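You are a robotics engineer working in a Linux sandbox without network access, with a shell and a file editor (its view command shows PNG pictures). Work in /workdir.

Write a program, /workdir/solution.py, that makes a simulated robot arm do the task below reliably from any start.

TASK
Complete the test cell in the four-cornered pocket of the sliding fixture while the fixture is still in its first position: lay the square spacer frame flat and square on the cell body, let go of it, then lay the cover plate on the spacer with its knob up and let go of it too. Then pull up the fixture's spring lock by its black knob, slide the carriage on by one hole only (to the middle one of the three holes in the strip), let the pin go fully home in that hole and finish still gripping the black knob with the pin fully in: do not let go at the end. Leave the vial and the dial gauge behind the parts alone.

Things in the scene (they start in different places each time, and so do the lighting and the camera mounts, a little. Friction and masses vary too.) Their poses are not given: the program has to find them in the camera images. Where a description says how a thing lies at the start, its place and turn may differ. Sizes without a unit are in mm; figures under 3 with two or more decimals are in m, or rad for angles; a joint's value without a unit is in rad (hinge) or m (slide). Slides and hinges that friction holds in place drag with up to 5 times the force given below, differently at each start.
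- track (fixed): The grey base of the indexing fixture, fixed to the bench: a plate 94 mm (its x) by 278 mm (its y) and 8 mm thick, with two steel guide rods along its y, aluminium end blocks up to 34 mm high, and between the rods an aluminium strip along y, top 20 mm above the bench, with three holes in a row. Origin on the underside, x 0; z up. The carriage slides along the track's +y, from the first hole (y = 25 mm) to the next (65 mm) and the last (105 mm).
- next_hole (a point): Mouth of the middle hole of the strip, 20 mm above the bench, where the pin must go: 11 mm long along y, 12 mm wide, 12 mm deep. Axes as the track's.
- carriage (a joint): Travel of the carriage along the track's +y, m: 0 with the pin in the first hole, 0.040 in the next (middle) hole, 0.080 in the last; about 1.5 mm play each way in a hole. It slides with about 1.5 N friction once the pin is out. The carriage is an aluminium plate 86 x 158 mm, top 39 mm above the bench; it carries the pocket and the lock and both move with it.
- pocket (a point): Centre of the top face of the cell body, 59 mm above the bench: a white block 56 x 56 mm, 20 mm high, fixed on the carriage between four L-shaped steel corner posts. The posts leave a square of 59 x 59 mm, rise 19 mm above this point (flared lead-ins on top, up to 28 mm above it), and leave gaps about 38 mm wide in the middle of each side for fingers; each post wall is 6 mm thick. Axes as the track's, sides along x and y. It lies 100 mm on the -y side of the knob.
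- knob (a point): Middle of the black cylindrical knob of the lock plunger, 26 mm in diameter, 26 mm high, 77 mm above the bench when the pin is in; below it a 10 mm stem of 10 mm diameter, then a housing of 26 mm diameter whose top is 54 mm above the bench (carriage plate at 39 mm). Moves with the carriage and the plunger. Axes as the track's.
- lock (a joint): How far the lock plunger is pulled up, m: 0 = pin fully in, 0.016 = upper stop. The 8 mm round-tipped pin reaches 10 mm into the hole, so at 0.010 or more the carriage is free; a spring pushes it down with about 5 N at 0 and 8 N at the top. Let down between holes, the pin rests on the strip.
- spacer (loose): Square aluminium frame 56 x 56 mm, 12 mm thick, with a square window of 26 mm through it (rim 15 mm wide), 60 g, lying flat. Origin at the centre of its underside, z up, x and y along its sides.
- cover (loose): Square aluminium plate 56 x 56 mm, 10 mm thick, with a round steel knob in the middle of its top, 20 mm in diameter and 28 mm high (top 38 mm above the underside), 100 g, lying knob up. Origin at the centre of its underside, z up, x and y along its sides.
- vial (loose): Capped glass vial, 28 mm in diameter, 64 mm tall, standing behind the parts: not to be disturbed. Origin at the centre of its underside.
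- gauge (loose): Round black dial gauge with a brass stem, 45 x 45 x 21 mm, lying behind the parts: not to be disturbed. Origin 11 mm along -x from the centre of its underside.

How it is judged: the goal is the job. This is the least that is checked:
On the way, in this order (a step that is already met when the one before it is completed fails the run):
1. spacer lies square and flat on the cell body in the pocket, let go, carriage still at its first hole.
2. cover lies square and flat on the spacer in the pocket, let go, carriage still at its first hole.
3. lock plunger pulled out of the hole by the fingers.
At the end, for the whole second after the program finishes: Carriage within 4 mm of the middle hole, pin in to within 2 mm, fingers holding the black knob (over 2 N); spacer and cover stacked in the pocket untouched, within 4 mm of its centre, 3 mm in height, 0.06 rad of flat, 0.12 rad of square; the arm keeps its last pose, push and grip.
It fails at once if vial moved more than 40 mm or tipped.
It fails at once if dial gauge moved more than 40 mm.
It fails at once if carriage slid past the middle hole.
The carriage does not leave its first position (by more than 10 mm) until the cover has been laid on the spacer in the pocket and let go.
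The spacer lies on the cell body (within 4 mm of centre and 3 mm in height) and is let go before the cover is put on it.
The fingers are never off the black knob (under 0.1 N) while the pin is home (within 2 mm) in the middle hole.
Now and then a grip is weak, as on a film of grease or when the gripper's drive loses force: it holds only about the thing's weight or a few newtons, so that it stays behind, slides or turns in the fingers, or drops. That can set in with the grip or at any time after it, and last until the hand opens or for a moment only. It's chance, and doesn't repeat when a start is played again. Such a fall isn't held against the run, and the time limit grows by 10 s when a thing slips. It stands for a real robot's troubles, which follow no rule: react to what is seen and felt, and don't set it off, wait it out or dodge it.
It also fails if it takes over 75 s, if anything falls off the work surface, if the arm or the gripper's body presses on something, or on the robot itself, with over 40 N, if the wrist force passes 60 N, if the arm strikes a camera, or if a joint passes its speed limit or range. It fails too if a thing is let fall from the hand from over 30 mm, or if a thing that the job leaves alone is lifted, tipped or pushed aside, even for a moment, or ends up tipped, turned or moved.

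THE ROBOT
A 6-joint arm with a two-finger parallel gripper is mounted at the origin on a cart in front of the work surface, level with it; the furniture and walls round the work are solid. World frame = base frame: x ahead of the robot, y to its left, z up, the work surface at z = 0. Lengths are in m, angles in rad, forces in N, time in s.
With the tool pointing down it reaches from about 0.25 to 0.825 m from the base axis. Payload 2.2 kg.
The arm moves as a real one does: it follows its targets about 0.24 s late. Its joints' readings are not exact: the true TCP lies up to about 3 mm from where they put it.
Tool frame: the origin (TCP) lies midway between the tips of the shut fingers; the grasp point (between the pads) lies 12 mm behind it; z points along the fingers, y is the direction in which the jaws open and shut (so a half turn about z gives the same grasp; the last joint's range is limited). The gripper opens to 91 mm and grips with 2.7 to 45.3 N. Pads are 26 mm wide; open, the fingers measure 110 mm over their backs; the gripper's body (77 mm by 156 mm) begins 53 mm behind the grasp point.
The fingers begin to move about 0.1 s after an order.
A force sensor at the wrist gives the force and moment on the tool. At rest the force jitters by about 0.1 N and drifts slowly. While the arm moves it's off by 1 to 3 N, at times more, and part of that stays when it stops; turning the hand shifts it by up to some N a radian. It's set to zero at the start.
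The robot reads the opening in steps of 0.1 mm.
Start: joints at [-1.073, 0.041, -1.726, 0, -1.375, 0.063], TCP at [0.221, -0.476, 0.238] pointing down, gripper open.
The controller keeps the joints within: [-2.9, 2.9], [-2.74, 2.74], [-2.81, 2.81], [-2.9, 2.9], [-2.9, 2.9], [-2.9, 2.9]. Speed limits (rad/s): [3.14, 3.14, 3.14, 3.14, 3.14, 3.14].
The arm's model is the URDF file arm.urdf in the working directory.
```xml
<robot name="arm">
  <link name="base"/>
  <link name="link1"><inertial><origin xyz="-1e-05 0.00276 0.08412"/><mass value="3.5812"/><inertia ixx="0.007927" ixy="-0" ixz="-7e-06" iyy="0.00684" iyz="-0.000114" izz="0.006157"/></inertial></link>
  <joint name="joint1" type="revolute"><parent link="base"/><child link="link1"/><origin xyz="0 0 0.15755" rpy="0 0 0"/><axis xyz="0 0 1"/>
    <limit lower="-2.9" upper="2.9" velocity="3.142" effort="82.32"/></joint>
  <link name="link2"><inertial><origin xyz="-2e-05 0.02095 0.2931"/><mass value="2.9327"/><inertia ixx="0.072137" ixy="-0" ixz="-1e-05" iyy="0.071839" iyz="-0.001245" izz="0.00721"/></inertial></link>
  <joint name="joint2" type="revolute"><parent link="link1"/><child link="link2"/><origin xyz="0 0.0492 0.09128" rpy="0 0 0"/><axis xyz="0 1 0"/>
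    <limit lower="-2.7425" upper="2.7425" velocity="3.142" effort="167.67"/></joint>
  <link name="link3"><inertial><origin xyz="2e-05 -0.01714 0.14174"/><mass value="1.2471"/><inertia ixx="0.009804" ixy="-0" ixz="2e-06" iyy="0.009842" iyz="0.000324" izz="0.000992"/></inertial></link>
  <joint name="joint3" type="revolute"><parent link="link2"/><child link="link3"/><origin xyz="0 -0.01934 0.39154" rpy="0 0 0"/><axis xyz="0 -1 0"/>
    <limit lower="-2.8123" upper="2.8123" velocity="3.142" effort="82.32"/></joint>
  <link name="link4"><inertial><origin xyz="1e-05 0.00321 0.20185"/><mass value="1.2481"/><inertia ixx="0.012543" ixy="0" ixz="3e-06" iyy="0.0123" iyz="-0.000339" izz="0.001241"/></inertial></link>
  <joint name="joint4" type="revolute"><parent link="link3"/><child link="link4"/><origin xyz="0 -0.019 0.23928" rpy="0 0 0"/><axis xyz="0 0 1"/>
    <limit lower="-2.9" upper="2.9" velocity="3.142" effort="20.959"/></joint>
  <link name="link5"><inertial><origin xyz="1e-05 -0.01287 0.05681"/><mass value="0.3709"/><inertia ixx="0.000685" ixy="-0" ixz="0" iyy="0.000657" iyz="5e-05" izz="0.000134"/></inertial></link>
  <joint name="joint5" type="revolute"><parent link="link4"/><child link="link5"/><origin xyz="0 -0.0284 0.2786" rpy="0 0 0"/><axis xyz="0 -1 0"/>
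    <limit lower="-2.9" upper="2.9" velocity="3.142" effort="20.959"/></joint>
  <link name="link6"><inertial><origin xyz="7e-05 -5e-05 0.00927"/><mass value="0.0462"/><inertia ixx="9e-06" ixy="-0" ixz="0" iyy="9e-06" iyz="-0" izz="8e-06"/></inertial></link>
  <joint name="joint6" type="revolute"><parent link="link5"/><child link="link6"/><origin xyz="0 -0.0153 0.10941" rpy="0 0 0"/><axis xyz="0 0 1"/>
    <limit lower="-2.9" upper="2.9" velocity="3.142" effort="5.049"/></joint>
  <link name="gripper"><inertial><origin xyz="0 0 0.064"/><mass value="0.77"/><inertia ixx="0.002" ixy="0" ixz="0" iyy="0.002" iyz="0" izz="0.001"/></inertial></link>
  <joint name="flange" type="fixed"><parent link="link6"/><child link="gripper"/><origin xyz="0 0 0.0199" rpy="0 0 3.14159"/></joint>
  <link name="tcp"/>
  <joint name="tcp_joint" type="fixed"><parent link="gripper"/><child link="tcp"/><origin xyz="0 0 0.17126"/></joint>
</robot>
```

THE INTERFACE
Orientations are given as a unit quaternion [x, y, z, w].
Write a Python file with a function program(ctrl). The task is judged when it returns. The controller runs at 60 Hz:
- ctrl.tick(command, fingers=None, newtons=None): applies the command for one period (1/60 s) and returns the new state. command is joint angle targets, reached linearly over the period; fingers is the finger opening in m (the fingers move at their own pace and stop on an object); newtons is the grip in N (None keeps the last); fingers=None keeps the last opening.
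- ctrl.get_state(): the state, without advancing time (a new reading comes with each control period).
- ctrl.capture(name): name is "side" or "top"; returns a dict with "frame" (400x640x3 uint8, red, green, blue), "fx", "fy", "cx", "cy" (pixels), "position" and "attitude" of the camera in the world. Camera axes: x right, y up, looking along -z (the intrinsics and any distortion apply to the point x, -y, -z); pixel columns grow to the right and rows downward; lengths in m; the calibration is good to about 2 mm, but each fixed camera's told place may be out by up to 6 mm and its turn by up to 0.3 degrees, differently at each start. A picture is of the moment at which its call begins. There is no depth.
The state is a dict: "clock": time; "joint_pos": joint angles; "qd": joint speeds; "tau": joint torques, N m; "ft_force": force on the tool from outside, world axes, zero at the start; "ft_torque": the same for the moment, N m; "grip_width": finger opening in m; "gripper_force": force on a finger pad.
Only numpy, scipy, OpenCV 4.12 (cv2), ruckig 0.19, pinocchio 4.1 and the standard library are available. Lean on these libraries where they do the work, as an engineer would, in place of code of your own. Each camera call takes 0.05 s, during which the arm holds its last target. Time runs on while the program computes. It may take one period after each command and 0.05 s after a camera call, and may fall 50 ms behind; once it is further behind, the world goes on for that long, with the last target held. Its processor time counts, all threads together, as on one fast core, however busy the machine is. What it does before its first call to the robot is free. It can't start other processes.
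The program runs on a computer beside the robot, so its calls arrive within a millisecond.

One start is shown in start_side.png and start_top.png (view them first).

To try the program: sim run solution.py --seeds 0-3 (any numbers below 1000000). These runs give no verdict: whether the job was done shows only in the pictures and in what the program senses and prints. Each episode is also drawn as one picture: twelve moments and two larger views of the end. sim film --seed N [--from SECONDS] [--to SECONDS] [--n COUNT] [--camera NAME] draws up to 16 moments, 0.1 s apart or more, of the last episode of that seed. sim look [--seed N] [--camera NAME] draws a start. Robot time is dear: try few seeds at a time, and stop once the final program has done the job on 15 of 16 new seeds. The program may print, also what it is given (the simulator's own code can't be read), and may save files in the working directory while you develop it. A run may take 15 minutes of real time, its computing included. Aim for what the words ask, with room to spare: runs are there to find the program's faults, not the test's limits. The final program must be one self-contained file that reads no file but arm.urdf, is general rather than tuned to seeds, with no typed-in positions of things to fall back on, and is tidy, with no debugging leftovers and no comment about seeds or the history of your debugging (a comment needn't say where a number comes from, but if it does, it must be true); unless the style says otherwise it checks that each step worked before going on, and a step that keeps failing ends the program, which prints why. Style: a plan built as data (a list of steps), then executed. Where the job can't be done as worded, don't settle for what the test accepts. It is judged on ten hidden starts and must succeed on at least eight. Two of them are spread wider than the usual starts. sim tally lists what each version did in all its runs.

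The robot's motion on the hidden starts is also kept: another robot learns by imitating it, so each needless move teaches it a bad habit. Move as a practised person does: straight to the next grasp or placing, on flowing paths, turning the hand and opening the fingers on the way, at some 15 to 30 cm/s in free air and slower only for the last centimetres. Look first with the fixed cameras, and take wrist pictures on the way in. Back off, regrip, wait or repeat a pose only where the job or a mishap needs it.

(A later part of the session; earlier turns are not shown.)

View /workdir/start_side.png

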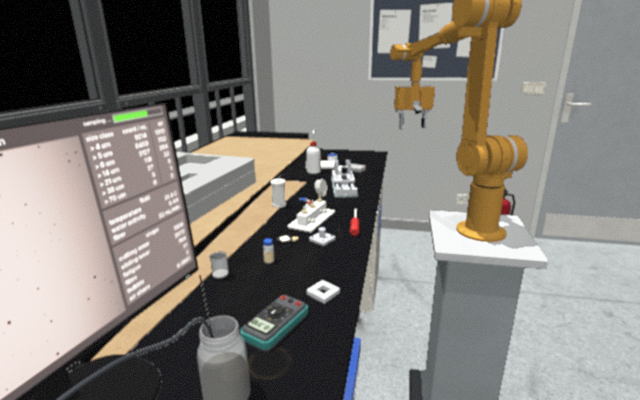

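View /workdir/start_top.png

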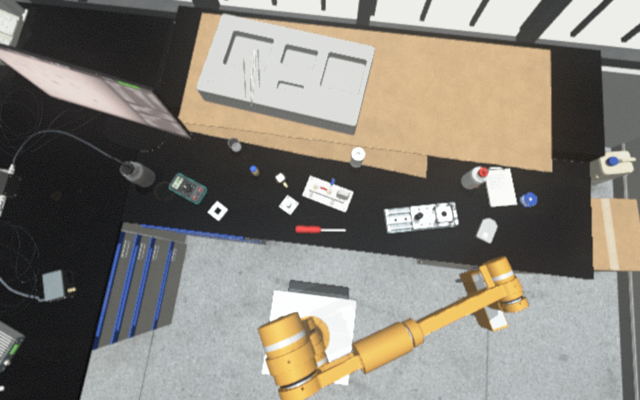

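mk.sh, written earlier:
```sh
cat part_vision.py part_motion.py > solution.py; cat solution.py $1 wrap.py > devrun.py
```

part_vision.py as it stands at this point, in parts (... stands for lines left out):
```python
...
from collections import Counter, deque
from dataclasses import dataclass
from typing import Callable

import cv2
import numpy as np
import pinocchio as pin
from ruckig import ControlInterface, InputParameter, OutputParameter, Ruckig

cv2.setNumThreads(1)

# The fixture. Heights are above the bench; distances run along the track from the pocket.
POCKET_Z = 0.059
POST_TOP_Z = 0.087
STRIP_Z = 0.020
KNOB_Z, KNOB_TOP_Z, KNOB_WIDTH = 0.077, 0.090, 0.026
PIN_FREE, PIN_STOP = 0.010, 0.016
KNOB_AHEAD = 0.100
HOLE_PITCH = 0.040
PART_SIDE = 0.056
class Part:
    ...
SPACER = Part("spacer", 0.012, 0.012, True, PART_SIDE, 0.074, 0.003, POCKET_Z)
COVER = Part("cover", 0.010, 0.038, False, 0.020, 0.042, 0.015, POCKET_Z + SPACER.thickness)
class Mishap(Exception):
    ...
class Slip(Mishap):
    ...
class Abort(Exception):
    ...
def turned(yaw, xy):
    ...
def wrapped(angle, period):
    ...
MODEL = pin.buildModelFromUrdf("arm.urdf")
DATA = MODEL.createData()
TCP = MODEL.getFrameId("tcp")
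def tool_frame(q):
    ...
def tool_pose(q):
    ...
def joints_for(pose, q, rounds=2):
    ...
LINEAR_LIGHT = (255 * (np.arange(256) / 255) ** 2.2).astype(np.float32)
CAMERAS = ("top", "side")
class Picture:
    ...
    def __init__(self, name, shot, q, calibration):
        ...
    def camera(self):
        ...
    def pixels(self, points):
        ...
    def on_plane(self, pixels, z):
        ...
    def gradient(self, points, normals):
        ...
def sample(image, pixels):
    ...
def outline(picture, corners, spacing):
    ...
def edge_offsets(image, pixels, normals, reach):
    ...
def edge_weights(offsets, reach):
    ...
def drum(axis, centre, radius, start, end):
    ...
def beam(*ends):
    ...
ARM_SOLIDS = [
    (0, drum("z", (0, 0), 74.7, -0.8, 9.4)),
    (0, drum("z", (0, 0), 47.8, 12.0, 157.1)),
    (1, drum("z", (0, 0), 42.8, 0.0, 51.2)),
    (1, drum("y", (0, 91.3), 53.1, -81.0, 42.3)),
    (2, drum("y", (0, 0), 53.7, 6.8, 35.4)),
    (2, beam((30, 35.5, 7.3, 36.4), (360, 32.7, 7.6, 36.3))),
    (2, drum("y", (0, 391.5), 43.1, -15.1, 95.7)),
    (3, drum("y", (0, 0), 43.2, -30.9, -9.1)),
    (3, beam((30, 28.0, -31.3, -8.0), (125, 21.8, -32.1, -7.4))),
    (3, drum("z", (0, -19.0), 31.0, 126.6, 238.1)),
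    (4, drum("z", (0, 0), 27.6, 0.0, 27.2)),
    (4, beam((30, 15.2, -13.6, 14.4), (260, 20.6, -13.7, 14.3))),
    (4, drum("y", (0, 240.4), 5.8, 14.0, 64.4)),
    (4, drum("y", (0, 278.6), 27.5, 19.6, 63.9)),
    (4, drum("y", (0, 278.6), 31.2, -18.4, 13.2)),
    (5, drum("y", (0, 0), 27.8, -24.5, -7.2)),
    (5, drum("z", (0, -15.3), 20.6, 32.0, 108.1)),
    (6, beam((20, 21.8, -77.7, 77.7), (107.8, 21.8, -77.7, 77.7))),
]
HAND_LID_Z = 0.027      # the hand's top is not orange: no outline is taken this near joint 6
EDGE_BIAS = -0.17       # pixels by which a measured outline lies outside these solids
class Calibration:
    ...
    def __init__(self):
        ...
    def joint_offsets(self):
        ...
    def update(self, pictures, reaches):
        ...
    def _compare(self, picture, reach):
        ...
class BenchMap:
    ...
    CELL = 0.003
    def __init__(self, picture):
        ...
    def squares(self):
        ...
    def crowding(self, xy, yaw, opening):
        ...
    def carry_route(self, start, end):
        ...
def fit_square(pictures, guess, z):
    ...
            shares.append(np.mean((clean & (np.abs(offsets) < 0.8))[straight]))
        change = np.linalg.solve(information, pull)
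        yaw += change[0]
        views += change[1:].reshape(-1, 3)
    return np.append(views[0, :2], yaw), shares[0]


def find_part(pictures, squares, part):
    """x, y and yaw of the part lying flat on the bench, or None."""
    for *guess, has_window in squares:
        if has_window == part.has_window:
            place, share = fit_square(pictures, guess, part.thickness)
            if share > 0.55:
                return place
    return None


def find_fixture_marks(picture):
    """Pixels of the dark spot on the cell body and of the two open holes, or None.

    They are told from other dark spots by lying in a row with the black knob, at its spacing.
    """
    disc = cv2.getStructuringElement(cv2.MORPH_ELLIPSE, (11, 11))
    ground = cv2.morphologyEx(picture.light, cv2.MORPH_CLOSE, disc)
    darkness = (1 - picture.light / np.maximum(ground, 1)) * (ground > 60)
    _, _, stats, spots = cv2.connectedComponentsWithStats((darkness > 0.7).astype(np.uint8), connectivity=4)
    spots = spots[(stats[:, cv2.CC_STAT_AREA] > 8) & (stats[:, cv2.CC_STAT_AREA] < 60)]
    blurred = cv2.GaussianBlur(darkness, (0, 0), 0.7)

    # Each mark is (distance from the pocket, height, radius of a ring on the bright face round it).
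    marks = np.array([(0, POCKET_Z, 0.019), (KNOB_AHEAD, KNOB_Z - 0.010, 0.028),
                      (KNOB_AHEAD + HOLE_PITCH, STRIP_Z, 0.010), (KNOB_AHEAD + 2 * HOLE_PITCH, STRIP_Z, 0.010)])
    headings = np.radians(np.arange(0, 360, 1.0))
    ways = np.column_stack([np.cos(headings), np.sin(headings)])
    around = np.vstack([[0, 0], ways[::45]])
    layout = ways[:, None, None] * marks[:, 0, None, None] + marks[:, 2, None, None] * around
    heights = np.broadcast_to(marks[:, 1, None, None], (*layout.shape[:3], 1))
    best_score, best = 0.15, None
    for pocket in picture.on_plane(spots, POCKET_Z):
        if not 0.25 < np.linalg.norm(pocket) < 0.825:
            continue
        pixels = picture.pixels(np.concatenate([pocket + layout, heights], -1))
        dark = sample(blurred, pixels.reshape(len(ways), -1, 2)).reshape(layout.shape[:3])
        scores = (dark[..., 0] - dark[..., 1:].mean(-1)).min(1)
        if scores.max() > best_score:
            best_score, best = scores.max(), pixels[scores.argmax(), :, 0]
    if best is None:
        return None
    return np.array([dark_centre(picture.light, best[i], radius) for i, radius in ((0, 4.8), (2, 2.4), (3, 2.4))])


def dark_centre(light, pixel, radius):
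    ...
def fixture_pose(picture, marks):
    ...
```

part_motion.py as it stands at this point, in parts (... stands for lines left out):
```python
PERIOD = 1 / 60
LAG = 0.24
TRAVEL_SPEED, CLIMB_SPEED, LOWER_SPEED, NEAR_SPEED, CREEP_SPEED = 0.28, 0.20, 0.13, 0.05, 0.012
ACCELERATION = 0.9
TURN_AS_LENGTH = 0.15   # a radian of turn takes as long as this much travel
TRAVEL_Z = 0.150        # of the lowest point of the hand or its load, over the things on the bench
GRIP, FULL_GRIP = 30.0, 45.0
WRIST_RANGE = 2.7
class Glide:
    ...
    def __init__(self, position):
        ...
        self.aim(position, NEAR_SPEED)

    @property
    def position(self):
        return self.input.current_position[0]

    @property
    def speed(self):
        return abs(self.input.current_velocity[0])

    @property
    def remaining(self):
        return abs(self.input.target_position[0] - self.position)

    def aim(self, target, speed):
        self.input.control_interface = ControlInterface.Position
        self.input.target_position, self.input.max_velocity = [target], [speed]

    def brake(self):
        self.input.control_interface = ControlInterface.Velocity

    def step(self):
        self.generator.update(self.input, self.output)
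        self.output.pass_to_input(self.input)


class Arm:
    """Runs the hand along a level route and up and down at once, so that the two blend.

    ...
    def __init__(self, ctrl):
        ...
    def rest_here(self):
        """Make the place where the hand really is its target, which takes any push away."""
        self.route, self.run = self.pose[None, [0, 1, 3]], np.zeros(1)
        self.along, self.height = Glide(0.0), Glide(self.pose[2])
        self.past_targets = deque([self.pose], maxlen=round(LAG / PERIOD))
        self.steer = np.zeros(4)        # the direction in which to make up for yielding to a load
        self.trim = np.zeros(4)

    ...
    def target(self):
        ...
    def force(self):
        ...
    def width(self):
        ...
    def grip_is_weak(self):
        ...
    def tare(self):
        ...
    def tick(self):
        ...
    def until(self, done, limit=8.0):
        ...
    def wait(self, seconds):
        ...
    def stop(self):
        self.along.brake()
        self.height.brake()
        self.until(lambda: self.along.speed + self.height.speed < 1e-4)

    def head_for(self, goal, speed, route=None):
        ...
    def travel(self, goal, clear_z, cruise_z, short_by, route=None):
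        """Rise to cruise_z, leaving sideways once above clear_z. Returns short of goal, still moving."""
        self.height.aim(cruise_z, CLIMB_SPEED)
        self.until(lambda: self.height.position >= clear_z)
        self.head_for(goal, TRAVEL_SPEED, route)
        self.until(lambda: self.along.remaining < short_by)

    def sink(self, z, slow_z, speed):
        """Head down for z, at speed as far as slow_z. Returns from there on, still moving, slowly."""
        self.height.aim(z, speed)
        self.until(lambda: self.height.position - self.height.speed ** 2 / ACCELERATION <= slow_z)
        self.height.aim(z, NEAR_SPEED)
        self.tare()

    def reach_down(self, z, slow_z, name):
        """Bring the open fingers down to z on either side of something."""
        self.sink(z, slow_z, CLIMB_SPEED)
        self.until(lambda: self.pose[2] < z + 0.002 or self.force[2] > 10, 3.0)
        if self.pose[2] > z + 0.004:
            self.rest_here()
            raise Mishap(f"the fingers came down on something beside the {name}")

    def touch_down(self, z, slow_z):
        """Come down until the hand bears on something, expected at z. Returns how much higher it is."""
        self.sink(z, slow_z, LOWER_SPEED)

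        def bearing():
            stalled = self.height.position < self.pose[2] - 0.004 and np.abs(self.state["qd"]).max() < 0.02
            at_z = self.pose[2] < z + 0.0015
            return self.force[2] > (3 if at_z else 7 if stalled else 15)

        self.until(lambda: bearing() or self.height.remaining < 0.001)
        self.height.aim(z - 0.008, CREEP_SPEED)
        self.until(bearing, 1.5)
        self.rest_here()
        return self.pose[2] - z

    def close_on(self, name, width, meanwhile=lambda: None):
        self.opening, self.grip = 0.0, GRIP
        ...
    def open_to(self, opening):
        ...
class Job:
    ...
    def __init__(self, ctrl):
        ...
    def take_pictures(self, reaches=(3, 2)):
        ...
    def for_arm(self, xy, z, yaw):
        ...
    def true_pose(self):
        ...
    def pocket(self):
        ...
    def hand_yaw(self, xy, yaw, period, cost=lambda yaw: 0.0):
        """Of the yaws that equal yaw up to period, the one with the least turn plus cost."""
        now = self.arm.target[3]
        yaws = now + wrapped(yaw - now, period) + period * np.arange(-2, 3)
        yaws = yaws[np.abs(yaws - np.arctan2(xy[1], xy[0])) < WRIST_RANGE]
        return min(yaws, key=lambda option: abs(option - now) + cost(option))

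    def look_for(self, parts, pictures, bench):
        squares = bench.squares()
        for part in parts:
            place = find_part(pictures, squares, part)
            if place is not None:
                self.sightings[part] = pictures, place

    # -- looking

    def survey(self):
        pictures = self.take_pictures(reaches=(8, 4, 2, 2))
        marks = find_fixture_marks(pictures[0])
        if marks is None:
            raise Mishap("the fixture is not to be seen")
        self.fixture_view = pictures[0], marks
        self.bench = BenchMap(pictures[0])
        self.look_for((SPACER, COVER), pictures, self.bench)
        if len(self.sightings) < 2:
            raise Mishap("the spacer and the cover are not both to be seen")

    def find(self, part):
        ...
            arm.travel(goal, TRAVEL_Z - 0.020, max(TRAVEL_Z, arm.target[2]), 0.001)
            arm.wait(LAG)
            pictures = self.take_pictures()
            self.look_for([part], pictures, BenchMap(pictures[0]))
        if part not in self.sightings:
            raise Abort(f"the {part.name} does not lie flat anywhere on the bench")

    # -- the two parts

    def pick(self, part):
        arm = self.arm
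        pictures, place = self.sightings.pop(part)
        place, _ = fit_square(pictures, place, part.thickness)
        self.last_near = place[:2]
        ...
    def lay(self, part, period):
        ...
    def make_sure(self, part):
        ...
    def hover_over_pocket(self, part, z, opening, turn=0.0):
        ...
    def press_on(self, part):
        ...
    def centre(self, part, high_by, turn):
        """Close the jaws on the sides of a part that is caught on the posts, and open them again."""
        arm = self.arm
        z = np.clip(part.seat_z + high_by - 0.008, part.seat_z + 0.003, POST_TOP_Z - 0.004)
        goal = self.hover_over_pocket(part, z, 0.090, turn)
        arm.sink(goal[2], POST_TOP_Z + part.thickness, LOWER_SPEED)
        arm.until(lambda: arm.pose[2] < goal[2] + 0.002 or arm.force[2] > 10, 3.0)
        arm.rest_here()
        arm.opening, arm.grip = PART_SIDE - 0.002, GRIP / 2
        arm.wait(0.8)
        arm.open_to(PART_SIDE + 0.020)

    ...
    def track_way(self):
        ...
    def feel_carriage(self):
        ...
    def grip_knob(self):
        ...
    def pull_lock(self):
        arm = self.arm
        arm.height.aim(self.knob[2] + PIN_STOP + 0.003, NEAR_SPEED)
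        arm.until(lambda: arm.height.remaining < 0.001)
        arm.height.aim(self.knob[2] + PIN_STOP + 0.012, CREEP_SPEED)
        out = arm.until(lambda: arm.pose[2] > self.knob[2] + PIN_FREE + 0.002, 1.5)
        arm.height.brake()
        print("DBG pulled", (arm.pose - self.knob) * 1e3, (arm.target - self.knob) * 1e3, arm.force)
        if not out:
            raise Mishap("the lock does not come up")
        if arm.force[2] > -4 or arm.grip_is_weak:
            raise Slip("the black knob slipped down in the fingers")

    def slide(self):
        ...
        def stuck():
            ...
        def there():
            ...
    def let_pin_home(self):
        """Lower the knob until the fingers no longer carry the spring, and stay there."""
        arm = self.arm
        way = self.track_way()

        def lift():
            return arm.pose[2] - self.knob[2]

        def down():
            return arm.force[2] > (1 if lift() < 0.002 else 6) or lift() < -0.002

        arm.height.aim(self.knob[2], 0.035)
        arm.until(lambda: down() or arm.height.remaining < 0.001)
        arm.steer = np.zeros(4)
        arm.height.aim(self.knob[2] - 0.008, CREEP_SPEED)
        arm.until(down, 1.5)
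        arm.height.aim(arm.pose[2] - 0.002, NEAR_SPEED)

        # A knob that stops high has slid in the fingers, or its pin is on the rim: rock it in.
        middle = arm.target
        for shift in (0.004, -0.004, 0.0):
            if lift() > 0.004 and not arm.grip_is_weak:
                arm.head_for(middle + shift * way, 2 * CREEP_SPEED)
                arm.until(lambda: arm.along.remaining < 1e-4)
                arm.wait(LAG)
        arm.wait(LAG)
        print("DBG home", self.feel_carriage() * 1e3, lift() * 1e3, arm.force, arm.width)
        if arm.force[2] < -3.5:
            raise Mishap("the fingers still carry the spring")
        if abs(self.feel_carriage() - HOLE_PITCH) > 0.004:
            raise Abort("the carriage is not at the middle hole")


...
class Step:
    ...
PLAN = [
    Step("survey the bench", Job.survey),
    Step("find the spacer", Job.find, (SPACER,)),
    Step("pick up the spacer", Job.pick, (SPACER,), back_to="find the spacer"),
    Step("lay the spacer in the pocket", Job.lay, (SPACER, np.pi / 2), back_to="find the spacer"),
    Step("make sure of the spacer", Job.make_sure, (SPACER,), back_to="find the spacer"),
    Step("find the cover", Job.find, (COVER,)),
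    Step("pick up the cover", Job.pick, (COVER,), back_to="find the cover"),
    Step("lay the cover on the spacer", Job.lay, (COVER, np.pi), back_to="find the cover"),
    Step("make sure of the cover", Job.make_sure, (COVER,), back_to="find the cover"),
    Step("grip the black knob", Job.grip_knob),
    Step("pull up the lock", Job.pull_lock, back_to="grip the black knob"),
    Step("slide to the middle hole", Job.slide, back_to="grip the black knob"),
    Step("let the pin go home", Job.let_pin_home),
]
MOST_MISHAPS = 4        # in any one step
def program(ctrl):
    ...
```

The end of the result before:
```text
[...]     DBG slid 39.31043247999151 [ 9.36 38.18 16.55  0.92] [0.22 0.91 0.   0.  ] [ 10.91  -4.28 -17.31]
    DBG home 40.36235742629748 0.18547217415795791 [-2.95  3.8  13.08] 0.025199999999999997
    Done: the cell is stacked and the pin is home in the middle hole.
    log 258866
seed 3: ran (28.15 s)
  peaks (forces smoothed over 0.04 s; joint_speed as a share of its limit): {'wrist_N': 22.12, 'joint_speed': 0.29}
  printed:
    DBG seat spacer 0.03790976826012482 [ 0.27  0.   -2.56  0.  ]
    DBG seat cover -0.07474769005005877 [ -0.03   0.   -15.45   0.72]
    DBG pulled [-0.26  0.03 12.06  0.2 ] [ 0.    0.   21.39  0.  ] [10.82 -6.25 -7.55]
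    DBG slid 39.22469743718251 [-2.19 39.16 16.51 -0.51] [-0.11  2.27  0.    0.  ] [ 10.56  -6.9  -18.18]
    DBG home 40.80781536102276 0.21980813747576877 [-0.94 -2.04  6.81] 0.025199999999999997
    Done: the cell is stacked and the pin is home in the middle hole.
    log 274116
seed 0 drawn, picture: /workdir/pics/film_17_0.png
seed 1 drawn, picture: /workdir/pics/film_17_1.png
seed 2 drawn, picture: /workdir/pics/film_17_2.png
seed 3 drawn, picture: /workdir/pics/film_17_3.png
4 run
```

```bash
cd /workdir; python3 plot.py 258866; python3 plot.py 272594 8.6 10.6 5;python3 plot.py 274116 23.5 28.5 8
```

View /tmp/p.png

View /workdir/pics/film_17_1.png

```text
8.61 [ 503.3 -314.6  153.2  264.8] [ 462.9 -259.5  153.7  264.7] [ 1.4  7.5 -2.3] [ 2.3 -1.9 10.6] 55.7 30.1
8.69 [ 519.4 -328.2  153.2  266.5] [ 476.5 -278.1  153.9  266.5] [ 0.8  5.7 -2.2] [  1.7   0.4  10.4] 55.7 30.1
8.78 [ 531.8 -337.6  153.2  267.8] [ 491.5 -295.4  154.   268.3] [ 1.9  5.3 -0.7] [ 1.6 -0.9  9.3] 55.7 30.1
8.86 [ 539.4 -343.   152.5  268.6] [ 506.5 -310.4  154.   269.9] [ 1.5  4.   0.2] [ 0.  -3.8 11.5] 55.7 30.1
8.94 [ 542.1 -344.9  147.7  268.8] [ 519.7 -322.3  153.6  271.4] [ 0.5  6.  -1.9] [ 0.7 -4.4 10.1] 55.7 30.1
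9.03 [ 542.3 -345.   138.2  268.9] [ 529.7 -330.7  152.4  272.6] [ 1.5  4.7 -0.9] [ 0.8 -6.   9.4] 55.7 30.1
9.11 [ 542.3 -345.   127.4  268.9] [ 535.6 -335.7  149.   273.2] [ 1.5  5.2 -0.1] [ 2.5 -6.1  9.8] 55.7 30.1
9.19 [ 542.3 -345.   116.5  268.9] [ 537.7 -338.4  142.5  272.6] [ 1.8  6.   0.7] [ 5.2 -1.9  9.8] 55.7 30.1
9.28 [ 542.3 -345.   106.4  268.9] [ 540.1 -341.1  133.9  271.7] [ 1.2  6.6 -0.4] [ 4.9 -1.3 10.2] 55.7 30.1
9.36 [ 542.3 -345.   100.3  268.9] [ 542.8 -343.6  126.   270.7] [ 1.   5.1 -0.4] [ 4.  -0.7 10.7] 55.7 30.1
9.44 [ 542.3 -345.    99.3  268.9] [ 545.1 -345.6  118.5  269.9] [ 1.3  6.1  0.5] [ 0.9 -4.4 10.3] 55.7 30.1
9.53 [ 542.3 -345.    99.6  268.9] [ 544.5 -345.7  110.4  269.4] [ 0.7  6.2 -1.2] [ 4.1 -1.8  9.4] 55.7 30.1
9.61 [ 542.3 -345.    97.3  268.9] [ 543.4 -345.4  105.   269.1] [ 0.9  6.4 -0.7] [ 4.5 -1.3  9.5] 55.7 30.1
9.69 [ 542.3 -345.    93.2  268.9] [ 543.  -345.3  102.1  268.9] [ 2.1  6.1 -0.2] [ 4.3 -1.1 10.3] 55.7 30.1
9.78 [ 542.3 -345.    89.1  268.9] [ 543.  -345.4   99.6  268.9] [ 1.   5.7  0.3] [ 5.  -2.   9.9] 55.7 30.1
9.86 [ 542.3 -345.    84.9  268.9] [ 542.9 -345.3   96.3  268.8] [ 1.7  5.7 -0.2] [ 4.1 -0.4  9.5] 55.7 30.1
9.94 [ 542.3 -345.    80.7  268.9] [ 542.7 -345.2   92.2  268.8] [ 1.3  5.9 -0.9] [ 6.  -1.8  9.9] 55.7 30.1
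10.03 [ 542.3 -345.    76.6  268.9] [ 542.5 -345.1   88.   268.8] [ 1.7  5.9 -0.5] [ 3.5 -1.9 10. ] 55.7 30.1
10.11 [ 542.3 -345.    72.4  268.9] [ 542.4 -345.1   83.8  268.8] [ 1.6  6.   0.1] [ 4.9 -0.6 10.1] 55.7 30.1
10.19 [ 542.3 -345.    68.2  268.9] [ 542.4 -345.    79.6  268.8] [ 1.7  6.7  0.5] [ 4.6 -2.  11.7] 55.7 30.1
10.28 [ 542.3 -345.    64.2  268.9] [ 542.4 -345.    75.4  268.8] [ 1.7  5.   0. ] [ 4.8 -1.6 10.1] 55.7 30.1
10.36 [ 542.3 -345.    62.3  268.9] [ 542.4 -345.    71.3  268.8] [ 2.1  5.8 -0.1] [ 3.7 -1.8  9.7] 55.7 30.1
10.44 [ 542.3 -345.    63.   268.9] [ 542.3 -345.    67.4  268.8] [ 1.3  5.9  0.3] [ 4.6 -2.1 10.2] 55.7 30.1
10.53 [ 542.3 -345.    62.8  268.9] [ 542.1 -344.9   64.8  268.8] [ 1.4  5.7 -0.7] [  4.2   0.2  11.7] 55.7 30.1
23.50 [ 550.7 -297.7   60.1   50.5] [ 550.8 -297.8   60.3   50.6] [-2.   1.   0.9] [22.  14.2 -0.5] 25.2 30.0
23.63 [ 550.7 -297.7   64.2   50.5] [ 550.8 -297.8   60.3   50.7] [-2.2  0.9  1.3] [17.3 18.2 -2.2] 25.2 30.0
23.77 [ 550.7 -297.7   70.9   50.5] [ 550.8 -297.8   60.3   50.7] [-2.4  0.9  1.1] [17.4 16.  -0.3] 25.2 30.0
23.90 [ 550.7 -297.7   77.3   50.5] [ 550.5 -297.7   61.4   50.7] [ 6.4 -3.4 -5.5] [ -74.2 -132.2    0.1] 25.2 30.0
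24.03 [ 550.7 -297.7   78.4   50.5] [ 550.5 -297.7   66.2   50.7] [10.3 -5.2 -6.6] [-104.  -194.4    1.1] 25.2 30.0
24.17 [ 550.7 -297.7   78.6   50.5] [ 550.5 -297.7   70.    50.7] [ 9.3 -6.2 -7.5] [-104.7 -189.     0.8] 25.2 30.0
24.30 [ 550.7 -297.7   80.2   50.5] [ 550.5 -297.7   71.2   50.7] [ 9.5 -5.9 -7.7] [-107.9 -197.4    2.7] 25.2 30.0
24.43 [ 550.7 -297.6   81.8   50.5] [ 550.5 -297.7   72.4   50.7] [ 9.4 -6.5 -7.7] [-110.9 -201.2    2. ] 25.2 30.0
24.57 [ 550.5 -293.5   81.9   50.5] [ 550.4 -297.7   73.8   50.7] [ 9.8 -6.3 -7.9] [-113.5 -202.9    1.3] 25.2 30.0
24.70 [ 550.2 -286.9   81.9   50.5] [ 550.5 -296.6   75.5   49.3] [ 6.6 -8.1 -8.2] [-125.5 -127.2    3. ] 25.2 30.0
24.83 [ 549.8 -280.1   81.9   50.5] [ 550.4 -292.9   76.5   48.2] [  4.6  -7.4 -14.6] [-132.4 -101.2    6.3] 25.2 30.0
24.97 [ 549.5 -272.7   81.9   50.5] [ 549.9 -286.4   76.5   48.6] [  7.7  -6.4 -16.5] [-130.5 -164.7    6.6] 25.2 30.0
25.10 [ 549.1 -265.5   81.9   50.5] [ 549.5 -279.    76.5   49.2] [  9.   -6.4 -17.5] [-132.  -182.4    6.8] 25.2 30.0
25.23 [ 548.7 -258.5   81.9   50.5] [ 549.2 -271.8   76.5   49.4] [  9.4  -6.6 -18.3] [-131.6 -183.9    5.2] 25.2 30.0
25.37 [ 548.6 -255.8   81.9   50.5] [ 548.8 -264.7   76.5   49.5] [  9.6  -7.  -17.6] [-128.4 -187.4    3. ] 25.2 30.0
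25.50 [ 548.6 -255.6   81.9   50.5] [ 548.6 -259.6   76.5   49.9] [  9.1  -7.  -18.5] [-122.7 -191.6    2.1] 25.2 30.0
25.63 [ 548.6 -255.4   81.2   50.5] [ 548.5 -257.4   76.5   49.9] [  9.6  -7.  -18.4] [-124.8 -191.1    2.6] 25.2 30.0
25.77 [ 548.6 -255.6   76.8   50.5] [ 548.5 -256.7   76.5   49.7] [  8.1  -6.8 -14.8] [-124.5 -169.     3.8] 25.2 30.0
25.90 [ 548.6 -256.    72.1   50.5] [ 548.6 -256.8   76.3   49.4] [ 4.3 -4.9 -7.5] [ -86.8 -101.     3.9] 25.2 30.0
26.03 [ 548.6 -256.3   67.4   50.5] [ 548.7 -256.8   75.1   49.4] [ 2.2 -3.9 -8. ] [-67.5 -66.7   3.4] 25.2 30.0
26.17 [ 548.7 -256.6   62.8   50.5] [ 548.7 -256.8   71.8   49.4] [ 2.3 -2.9 -6.5] [-56.6 -51.    4.4] 25.2 30.0
26.30 [ 548.7 -256.8   60.2   50.5] [ 548.7 -256.8   67.    49.4] [ 1.3 -2.7 -4.9] [-51.3 -39.5   2.6] 25.2 30.0
26.43 [ 548.7 -256.8   60.7   50.5] [ 548.8 -256.8   63.6   49.4] [-0.4 -2.6 -0.8] [-44.5 -10.4   1.8] 25.2 30.0
26.57 [ 548.7 -256.8   59.1   50.5] [ 548.8 -256.9   62.2   49.4] [-2.7 -2.4  0.7] [-41.5  14.1   3.8] 25.2 30.0
26.70 [ 548.7 -256.8   58.6   50.5] [ 548.8 -256.9   60.8   49.8] [-2.3 -2.5  0.9] [-47.7  17.4   2. ] 25.2 30.0
26.83 [ 548.7 -256.8   59.9   50.5] [ 548.9 -256.9   60.2   50. ] [-1.5 -1.7  6.4] [-32.1  24.4  -2. ] 25.2 30.0
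```

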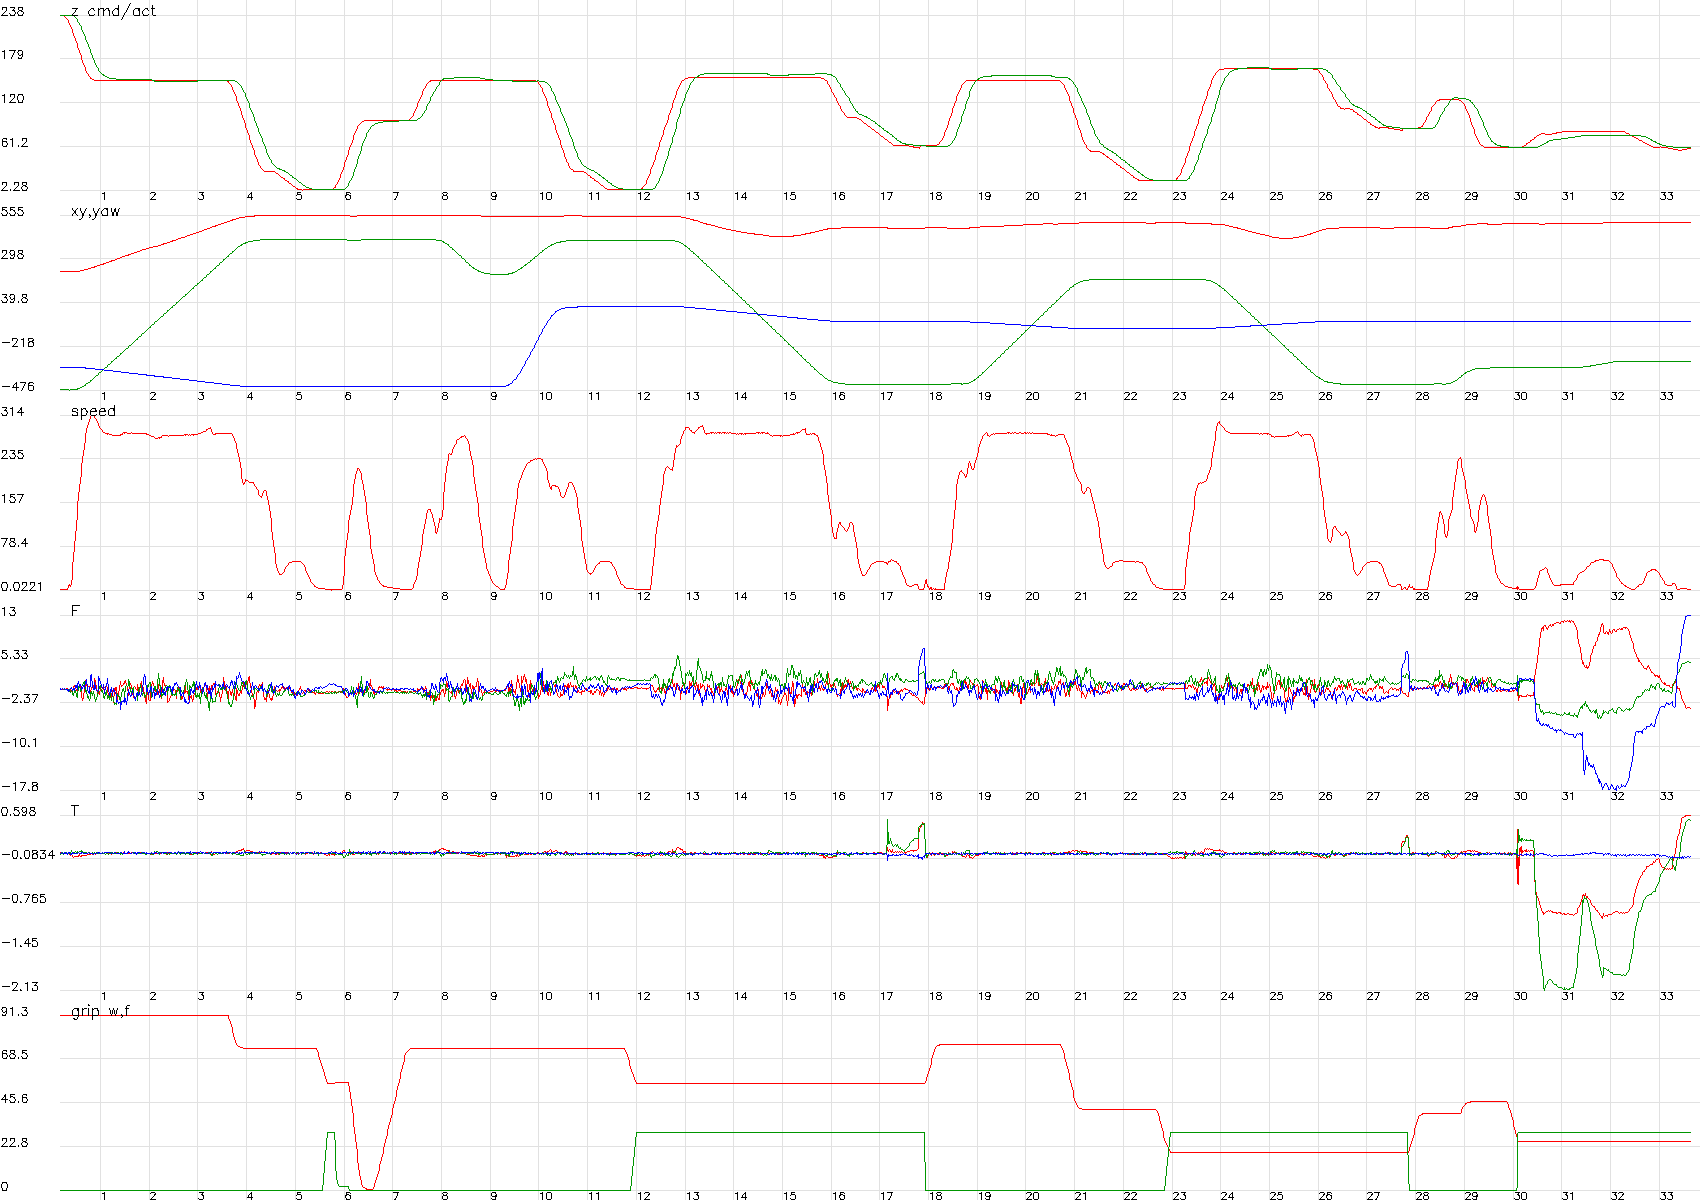

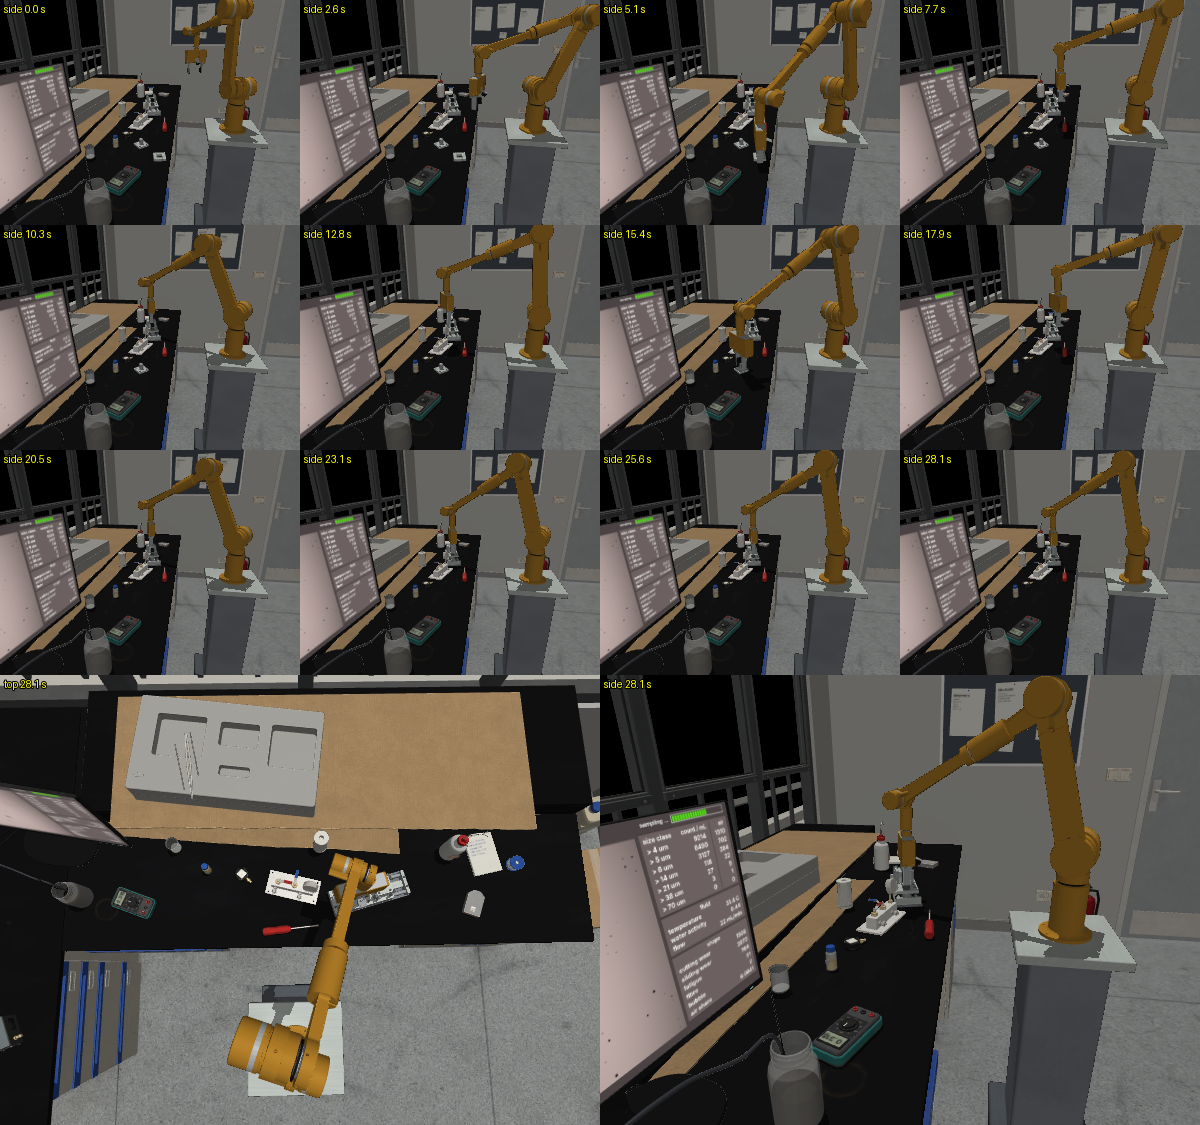

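```bash
cd /workdir; python3 plot.py 258866 5.7 6.15 2; python3 plot.py 258866 16.95 17.4 3; python3 - <<'E'
s=open('part_vision.py').read()
s=s.replace("OutputParameter, Ruckig","OutputParameter, Result, Ruckig")
a=s.index("def find_part");b=s.index("def find_fixture_marks")
s=s[:a]+'''def find_part(pictures, squares, part, least_share):
    """x, y and yaw of the part among the squares, if that much of its outline shows, or None."""
    for *guess, has_window in squares:
        if has_window == part.has_window:
            place, share = fit_square(pictures, guess, part.thickness)
            if share > least_share:
                return place
    return None


'''+s[b:]
open('part_vision.py','w').write(s)

s=open('part_motion.py').read()
def rep(a,b):
    global s
    assert s.count(a)==1,a
    s=s.replace(a,b)
rep('''    def aim(self, target, speed):
        self.input.control_interface = ControlInterface.Position
        self.input.target_position, self.input.max_velocity = [target], [speed]

    def brake(self):
        self.input.control_interface = ControlInterface.Velocity

    def step(self):
        self.generator.update(self.input, self.output)
''','''    def aim(self, target, speed, end_velocity=0.0):
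        self.input.control_interface = ControlInterface.Position
        self.input.target_position, self.input.target_velocity = [target], [end_velocity]
        self.input.max_velocity = [speed]
        self.arrived = False

    def brake(self):
        self.aim(self.position, TRAVEL_SPEED)
        self.input.control_interface = ControlInterface.Velocity

    def step(self):
        self.arrived = self.generator.update(self.input, self.output) == Result.Finished
''')
rep('''    @property
    def speed(self):
        return abs(self.input.current_velocity[0])

''','')
rep("self.along.speed + self.height.speed < 1e-4","self.along.arrived and self.height.arrived")
rep("maxlen=round(LAG / PERIOD))","maxlen=round(1.2 * LAG / PERIOD))")
rep('''    def sink(self, z, slow_z, speed):
        """Head down for z, at speed as far as slow_z. Returns from there on, still moving, slowly."""
        self.height.aim(z, speed)
        self.until(lambda: self.height.position - self.height.speed ** 2 / ACCELERATION <= slow_z)
        self.height.aim(z, NEAR_SPEED)
        self.tare()
''','''    def sink(self, slow_z, speed):
        """Come down to slow_z. Returns on passing it at NEAR_SPEED, with the force set to zero."""
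        if self.height.position > slow_z + 0.005:
            self.height.aim(slow_z, speed, -NEAR_SPEED)
            self.until(lambda: self.height.arrived)
        self.tare()
''')
rep('''        self.sink(z, slow_z, CLIMB_SPEED)
''','''        self.sink(slow_z, CLIMB_SPEED)
        self.height.aim(z, NEAR_SPEED)
''')
rep('''        self.sink(z, slow_z, LOWER_SPEED)

''','''
''')
rep('''        self.until(lambda: bearing() or self.height.remaining < 0.001)
        self.height.aim(z - 0.008, CREEP_SPEED)
''','''        self.sink(slow_z, LOWER_SPEED)
        self.height.aim(z, NEAR_SPEED, -CREEP_SPEED)
        self.until(lambda: bearing() or self.height.arrived)
        self.height.aim(z - 0.008, CREEP_SPEED)
''')
rep('''        arm.sink(goal[2], POST_TOP_Z + part.thickness, LOWER_SPEED)
''','''        arm.sink(POST_TOP_Z + part.thickness, LOWER_SPEED)
        arm.height.aim(goal[2], NEAR_SPEED)
''')
a=s.index("    def look_for");b=s.index("    # -- looking")
s=s[:a]+s[b:]
a=s.index("        self.look_for((SPACER");b=s.index("    # -- the two parts")
s=s[:a]+'''        squares = self.bench.squares()
        for part in (SPACER, COVER):
            place = find_part(pictures, squares, part, 0.8)
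            if place is None:
                raise Mishap(f"the {part.name} is not to be seen")
            self.sightings[part] = pictures, place

    def find(self, part):
        """After a mishap, move the arm out of the top camera's way and look for the part again."""
        if part in self.sightings:
            return
        arm = self.arm
        arm.held, arm.opening = None, max(arm.width, part.opening)
        if arm.state["gripper_force"] > 0:
            arm.open_to(arm.opening)
        for aside in np.copysign(1, self.last_near[1]) * np.array([-0.20, 0.17]):
            xy = self.last_near + (0, aside)
            xy *= min(1, 0.7 / np.linalg.norm(xy))
            goal = self.for_arm(xy, TRAVEL_Z, self.hand_yaw(xy, arm.target[3], np.pi / 2))
            arm.travel(goal, POST_TOP_Z + part.height, max(TRAVEL_Z, arm.target[2]), 0.001)
            arm.wait(LAG)
            pictures = self.take_pictures()
            now = BenchMap(pictures[0])
            squares = [s for s in now.squares() if np.linalg.norm(s[:2] - self.last_near) < 0.15]
            place = find_part(pictures, squares, part, 0.55)
            if place is not None:
                self.sightings[part] = pictures, place
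                self.bench.filled = np.minimum(self.bench.filled, now.filled)
                return
        raise Abort(f"the {part.name} does not lie flat on the bench near where it was lost")

'''+s[b:]
rep('''        arm.height.aim(self.knob[2] + PIN_STOP + 0.003, NEAR_SPEED)
        arm.until(lambda: arm.height.remaining < 0.001)
        arm.height.aim(self.knob[2] + PIN_STOP + 0.012, CREEP_SPEED)
        out = arm.until(lambda: arm.pose[2] > self.knob[2] + PIN_FREE + 0.002, 1.5)
        arm.height.brake()
''','''        top = self.knob[2] + PIN_STOP + 0.002       # the arm yields to the spring, so aim high
        arm.height.aim(top + 0.002, NEAR_SPEED, CREEP_SPEED)
        arm.until(lambda: arm.height.arrived)
        arm.height.aim(top + 0.010, CREEP_SPEED)
        out = arm.until(lambda: arm.pose[2] > self.knob[2] + PIN_FREE + 0.0015, 1.5)
        arm.height.aim(top, CREEP_SPEED)
''')
rep('''(1 if lift() < 0.002 else 6)''','''(2 if lift() < 0.001 else 8)''')
rep('''        arm.height.aim(self.knob[2], 0.035)
        arm.until(lambda: down() or arm.height.remaining < 0.001)
''','''        arm.height.aim(min(self.knob[2], arm.target[2] - 0.002), 0.035, -CREEP_SPEED)
        arm.until(lambda: down() or arm.height.arrived)
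''')
rep("arm.height.aim(arm.pose[2] - 0.002, NEAR_SPEED)","arm.height.aim(arm.pose[2] - 0.001, NEAR_SPEED)")
open('part_motion.py','w').write(s)
E
cat > inject.py <<'E'

# dev only: fault injection, chosen by the camera tag of the start
_FAULTS = eval(open('faults.txt').read())
_plain = program
class _Inj:
    def __init__(s, c): s.c = c; s.f = None; s.grips = 0; s.was = False; s.t0 = None; s.on = None; s.done = set()
    def get_state(s): return s.c.get_state()
    def capture(s, n):
        r = s.c.capture(n)
        if s.f is None: s.f = _FAULTS.get(int(abs(r['position'][0]) * 1e6), []); print('faults', s.f)
        return r
    def tick(s, q, f=None, n=None):
        st = s.c.get_state(); w = st['grip_width']; t = st['clock']
        kind = 'spacer' if w > .05 else 'knob' if w > .023 else 'cover'
        closed = f == 0 and st['gripper_force'] > 1
        if closed and not s.was: s.t0 = t
        s.was = closed; p = tool_pose(st['joint_pos'])
        if closed and s.on is None:
            for i, (k, mode, cond) in enumerate(s.f):
                if k == kind and i not in s.done and eval(cond, dict(dt=t - s.t0, x=p[0], y=p[1], z=p[2])):
                    s.done.add(i); s.on = (mode, t, w); print('INJECT', k, mode, round(t, 2), p * 1e3); break
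        if s.on:
            mode, t1, w1 = s.on
            if mode == 'drop':
                if t - t1 < .2: f = w1 + .002
                else: s.on = None
            elif f > 0 or t - t1 > mode: s.on = None
            else: n = 2.7
        return s.c.tick(q, f, n)
def program(ctrl): _plain(_Inj(ctrl))
E
cat > faults.txt <<'E'
{272818:[('spacer','drop','y<0.1'),('knob',99,'dt>0.05')],
 272594:[('cover','drop','y<-0.1'),('knob',99,'dt>1.5')],
 258866:[('spacer','drop','y<-0.4 and z<.14'),('knob',0.2,'dt>1.4')],
 274116:[('cover','drop','y<-0.38 and z<.16'),('knob',99,'dt>1.85')]}
E
sh mk.sh inject.py; sim run devrun.py --seeds 0-3
```

```text
5.70 [  552.5   409.3     2.3 -1522.4] [  552.5   409.3     2.5 -1522.4] [-0.4 -0.8  0.9] [-3.3 -0.3  1.3] 55.7 30.0
5.73 [  552.5   409.3     2.6 -1522.4] [  552.5   409.3     2.5 -1522.4] [-0.5 -0.7  0.8] [-1.9 -0.8  2.4] 55.7 30.0
5.77 [  552.5   409.3     3.5 -1522.4] [  552.5   409.3     2.5 -1522.4] [-0.5 -0.8  0.9] [-2.3 -0.9  1.2] 55.7 30.0
5.80 [  552.5   409.3     5.1 -1522.4] [  552.5   409.3     2.5 -1522.4] [-0.5 -0.8  0.8] [-2.9  0.2  1.1] 55.7 30.0
5.83 [  552.5   409.3     7.7 -1522.4] [  552.5   409.3     2.5 -1522.4] [-0.5 -0.6  0.8] [ 0.1 -1.4  0.8] 55.9 12.7
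5.87 [  552.5   409.3    11.4 -1522.4] [  552.5   409.3     2.5 -1522.4] [-0.6 -0.7  0.5] [ 0.2 -0.3  0.5] 56.0 4.0
5.90 [  552.5   409.3    16.  -1522.4] [  552.5   409.3     2.5 -1522.4] [-0.5 -0.5  0.4] [ 0.4 -1.   0.2] 56.0 2.0
5.93 [  552.5   409.3    21.5 -1522.4] [  552.5   409.3     2.5 -1522.4] [-0.5 -0.6  0.4] [ 0.9 -1.8 -0.5] 56.0 1.7
5.97 [  552.5   409.3    27.7 -1522.4] [  552.5   409.3     2.5 -1522.4] [-0.5 -0.6  0.1] [ 0.7 -1.3  0.2] 56.0 1.7
6.00 [  552.5   409.3    34.2 -1522.4] [  552.3   409.2     3.  -1522.4] [-0.1 -0.6 -1. ] [ 3.9 -5.6  1.1] 56.0 1.6
6.03 [  552.5   409.3    40.9 -1522.4] [  551.6   408.6     4.4 -1522.4] [-1.   0.1  0.1] [ 2.1 -4.2  0.7] 56.0 1.6
6.07 [  552.5   409.3    47.6 -1522.4] [  550.8   407.9     6.9 -1522.4] [-1.5 -0.6 -0. ] [ 1.9 -3.3  1.7] 56.0 1.6
6.10 [  552.5   409.3    54.2 -1522.4] [  550.1   407.3    10.4 -1522.4] [-0.8 -0.4 -1.3] [ 0.3 -3.7  0.8] 55.9 1.6
6.13 [  552.5   409.2    60.9 -1522.4] [  549.4   406.8    14.6 -1522.4] [-0.6 -0.8 -0.7] [ 3.3 -1.2  0.6] 49.3 0.0
16.95 [ 478.9 -442.3   79.2 -241.7] [ 479.1 -442.4   90.7 -241.7] [ 0.5  1.  -0.3] [ 0.1  0.8 -0.2] 55.7 30.0
17.00 [ 478.9 -442.3   76.7 -241.7] [ 479.  -442.4   88.1 -241.7] [ 0.8  0.7 -1.3] [ 0.3  0.6 -0. ] 55.7 30.0
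17.05 [ 478.9 -442.3   74.2 -241.7] [ 479.  -442.3   85.6 -241.7] [ 0.2  1.7 -0.5] [ 0.1 -1.4 -1.1] 55.7 30.0
17.10 [ 478.9 -442.3   71.7 -241.7] [ 479.  -442.3   83.1 -241.7] [ 0.5  2.7 -0.9] [-2.3 -0.5 -1. ] 55.7 30.0
17.15 [ 478.9 -442.3   69.2 -241.7] [ 478.9 -442.3   80.6 -241.8] [-2.   1.8  0.7] [ 5.7 24.4 -5. ] 55.7 30.0
17.20 [ 478.9 -442.3   66.7 -241.7] [ 478.6 -442.4   78.2 -241.8] [-1.4  1.8 -1.4] [ 6.7 14.7 -3.3] 55.7 30.0
17.25 [ 478.9 -442.3   64.2 -241.7] [ 478.6 -442.4   75.6 -241.8] [-0.6  2.2 -0.9] [ 5.6 14.5 -2.2] 55.7 30.0
17.30 [ 478.9 -442.3   62.4 -241.7] [ 478.6 -442.4   73.  -241.9] [-0.6  1.5 -0.2] [ 1.3 12.9 -2.7] 55.7 30.0
17.35 [ 478.9 -442.3   62.  -241.7] [ 478.6 -442.4   70.5 -241.8] [-0.8  2.8 -0.9] [ 1.7 11.4 -2.3] 55.7 30.0
17.40 [ 478.9 -442.3   62.4 -241.7] [ 478.6 -442.4   68.1 -241.8] [-0.4  1.8 -0.7] [ 2.4  7.5 -2.1] 55.7 30.0
seed 0: ran (36.08 s, 0.11 s of it while the program computed)
  peaks (forces smoothed over 0.04 s; joint_speed as a share of its limit): {'wrist_N': 15.45, 'joint_speed': 0.71}
  printed:
    faults [('spacer', 'drop', 'y<0.1'), ('knob', 99, 'dt>0.05')]
    INJECT spacer drop 7.42 [  452.      97.61   159.66 -1738.6 ]
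    7.8 s, lay the spacer in the pocket: the spacer slipped out of the fingers
    DBG seat spacer -0.10327225308287558 [-0.27  0.   -3.3   0.  ]
    DBG seat cover -0.0963949680350129 [ -0.01   0.   -15.33   0.86]
    INJECT knob 99 29.07 [ 505.08 -368.43   60.41 -288.49]
    DBG pulled [-3.98  2.3  11.6  -0.22] [ 0.    0.   22.14  0.  ] [-1.14 -3.95 -6.15]
    29.7 s, pull up the lock: the black knob slipped down in the fingers
    DBG pulled [ 0.11  0.64 11.54  0.52] [ 0.    0.   22.34  0.  ] [10.03 -7.37 -7.5 ]
    DBG slid 39.22191652531197 [11.29 37.56 15.09 -2.27] [0.59 2.   0.   0.  ] [ 5.66 -6.19 -7.3 ]
    DBG home 40.37426928068202 0.10473788831993902 [-4.54 -1.96 14.73] 0.025199999999999997
    Done: the cell is stacked and the pin is home in the middle hole.
    log 272818
seed 1: ran (36.03 s, 0.05 s of it while the program computed)
  peaks (forces smoothed over 0.04 s; joint_speed as a share of its limit): {'wrist_N': 40.55, 'joint_speed': 0.31}
  printed:
    faults [('cover', 'drop', 'y<-0.1'), ('knob', 99, 'dt>1.5')]
    DBG seat spacer 0.03689503236026237 [-0.89  0.   -3.2   0.  ]
    INJECT cover drop 17.33 [ 426.61 -101.12  167.12  480.92]
    17.8 s, lay the cover on the spacer: the cover slipped out of the fingers
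    DBG seat cover 0.02944537936738767 [  0.12   0.   -15.24   0.17]
    DBG pulled [-0.41  0.55 11.65  0.72] [ 0.   -0.   23.34  0.  ] [11.13 -3.54 -7.49]
    INJECT knob 99 29.87 [ 510.55 -233.08   74.39  267.67]
    DBG slid 16.73962723597082 [-5.57 18.17 14.55 -1.42] [ 0.32 -1.15  0.    0.  ] [ 2.82 -5.2  -4.51]
    30.3 s, slide to the middle hole: the carriage does not follow the hand
    DBG pulled [-6.15 17.78 11.75  0.19] [-4.46 16.16 21.94  0.  ] [-1.54  0.32 -7.76]
    DBG slid 39.25826197489634 [-11.62  37.52  17.06  -4.21] [-1.36  4.92  0.    0.  ] [  3.63  -5.73 -31.15]
    DBG home 40.34604069764579 0.6674719566190923 [-13.17  -0.69   2.88] 0.025199999999999997
    Done: the cell is stacked and the pin is home in the middle hole.
    log 272594
seed 2: ran (33.07 s, 0.05 s of it while the program computed)
  peaks (forces smoothed over 0.04 s; joint_speed as a share of its limit): {'wrist_N': 25.17, 'joint_speed': 0.57}
  printed:
    faults [('spacer', 'drop', 'y<-0.4 and z<.14'), ('knob', 0.2, 'dt>1.4')]
    INJECT spacer drop 9.62 [  479.41  -435.23   139.71 -1810.33]
    the spacer slipped out over the pocket
    DBG press 0.0003797161068424537
    DBG seat cover 10.852854822253288 [  0.33   0.   -15.47  -2.38]
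    DBG press 0.0005867853886949159
    DBG pulled [ 0.02  0.82 11.66  0.73] [ 0.    0.   22.34  0.  ] [11.3  -5.43 -7.92]
    INJECT knob 0.2 28.27 [ 506.33 -330.56   75.72 -240.83]
    DBG slid 39.254044809734594 [ 8.63 38.3  17.46 -0.12] [-0.02 -0.08  0.    0.  ] [-0.88 -2.12 -7.26]
    DBG home 40.23985819032776 7.57376657580136 [-6.2   4.37  5.89] 0.02506
    Done: the cell is stacked and the pin is home in the middle hole.
    log 258866
seed 3: ran (31.96 s, 0.06 s of it while the program computed)
  peaks (forces smoothed over 0.04 s; joint_speed as a share of its limit): {'wrist_N': 28.29, 'joint_speed': 0.29}
  printed:
    faults [('cover', 'drop', 'y<-0.38 and z<.16'), ('knob', 99, 'dt>1.85')]
    DBG seat spacer -0.02110929252810423 [ 0.25  0.   -2.59  0.  ]
    INJECT cover drop 18.76 [ 551.22 -388.43  159.51   50.58]
    the cover slipped out over the pocket
    DBG press -0.0001453502947737495
    DBG pulled [-0.2   0.11 11.78  0.02] [ 0.    0.   22.54  0.  ] [11.35 -6.62 -7.74]
    INJECT knob 99 25.99 [ 548.98 -262.48   75.14   48.88]
    DBG slid 35.452735868890365 [-2.39 37.08 14.87 -1.41] [-0.02  0.43  0.    0.  ] [ 3.28 -5.38 -6.05]
    DBG home 37.46749367738372 -1.3101523157535155 [ 0.25 -5.71  5.23] 0.08134
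    Done: the cell is stacked and the pin is home in the middle hole.
    log 274116
seed 0 drawn, picture: /workdir/pics/film_21_0.png
seed 1 drawn, picture: /workdir/pics/film_21_1.png
seed 2 drawn, picture: /workdir/pics/film_21_2.png
seed 3 drawn, picture: /workdir/pics/film_21_3.png
4 run
```

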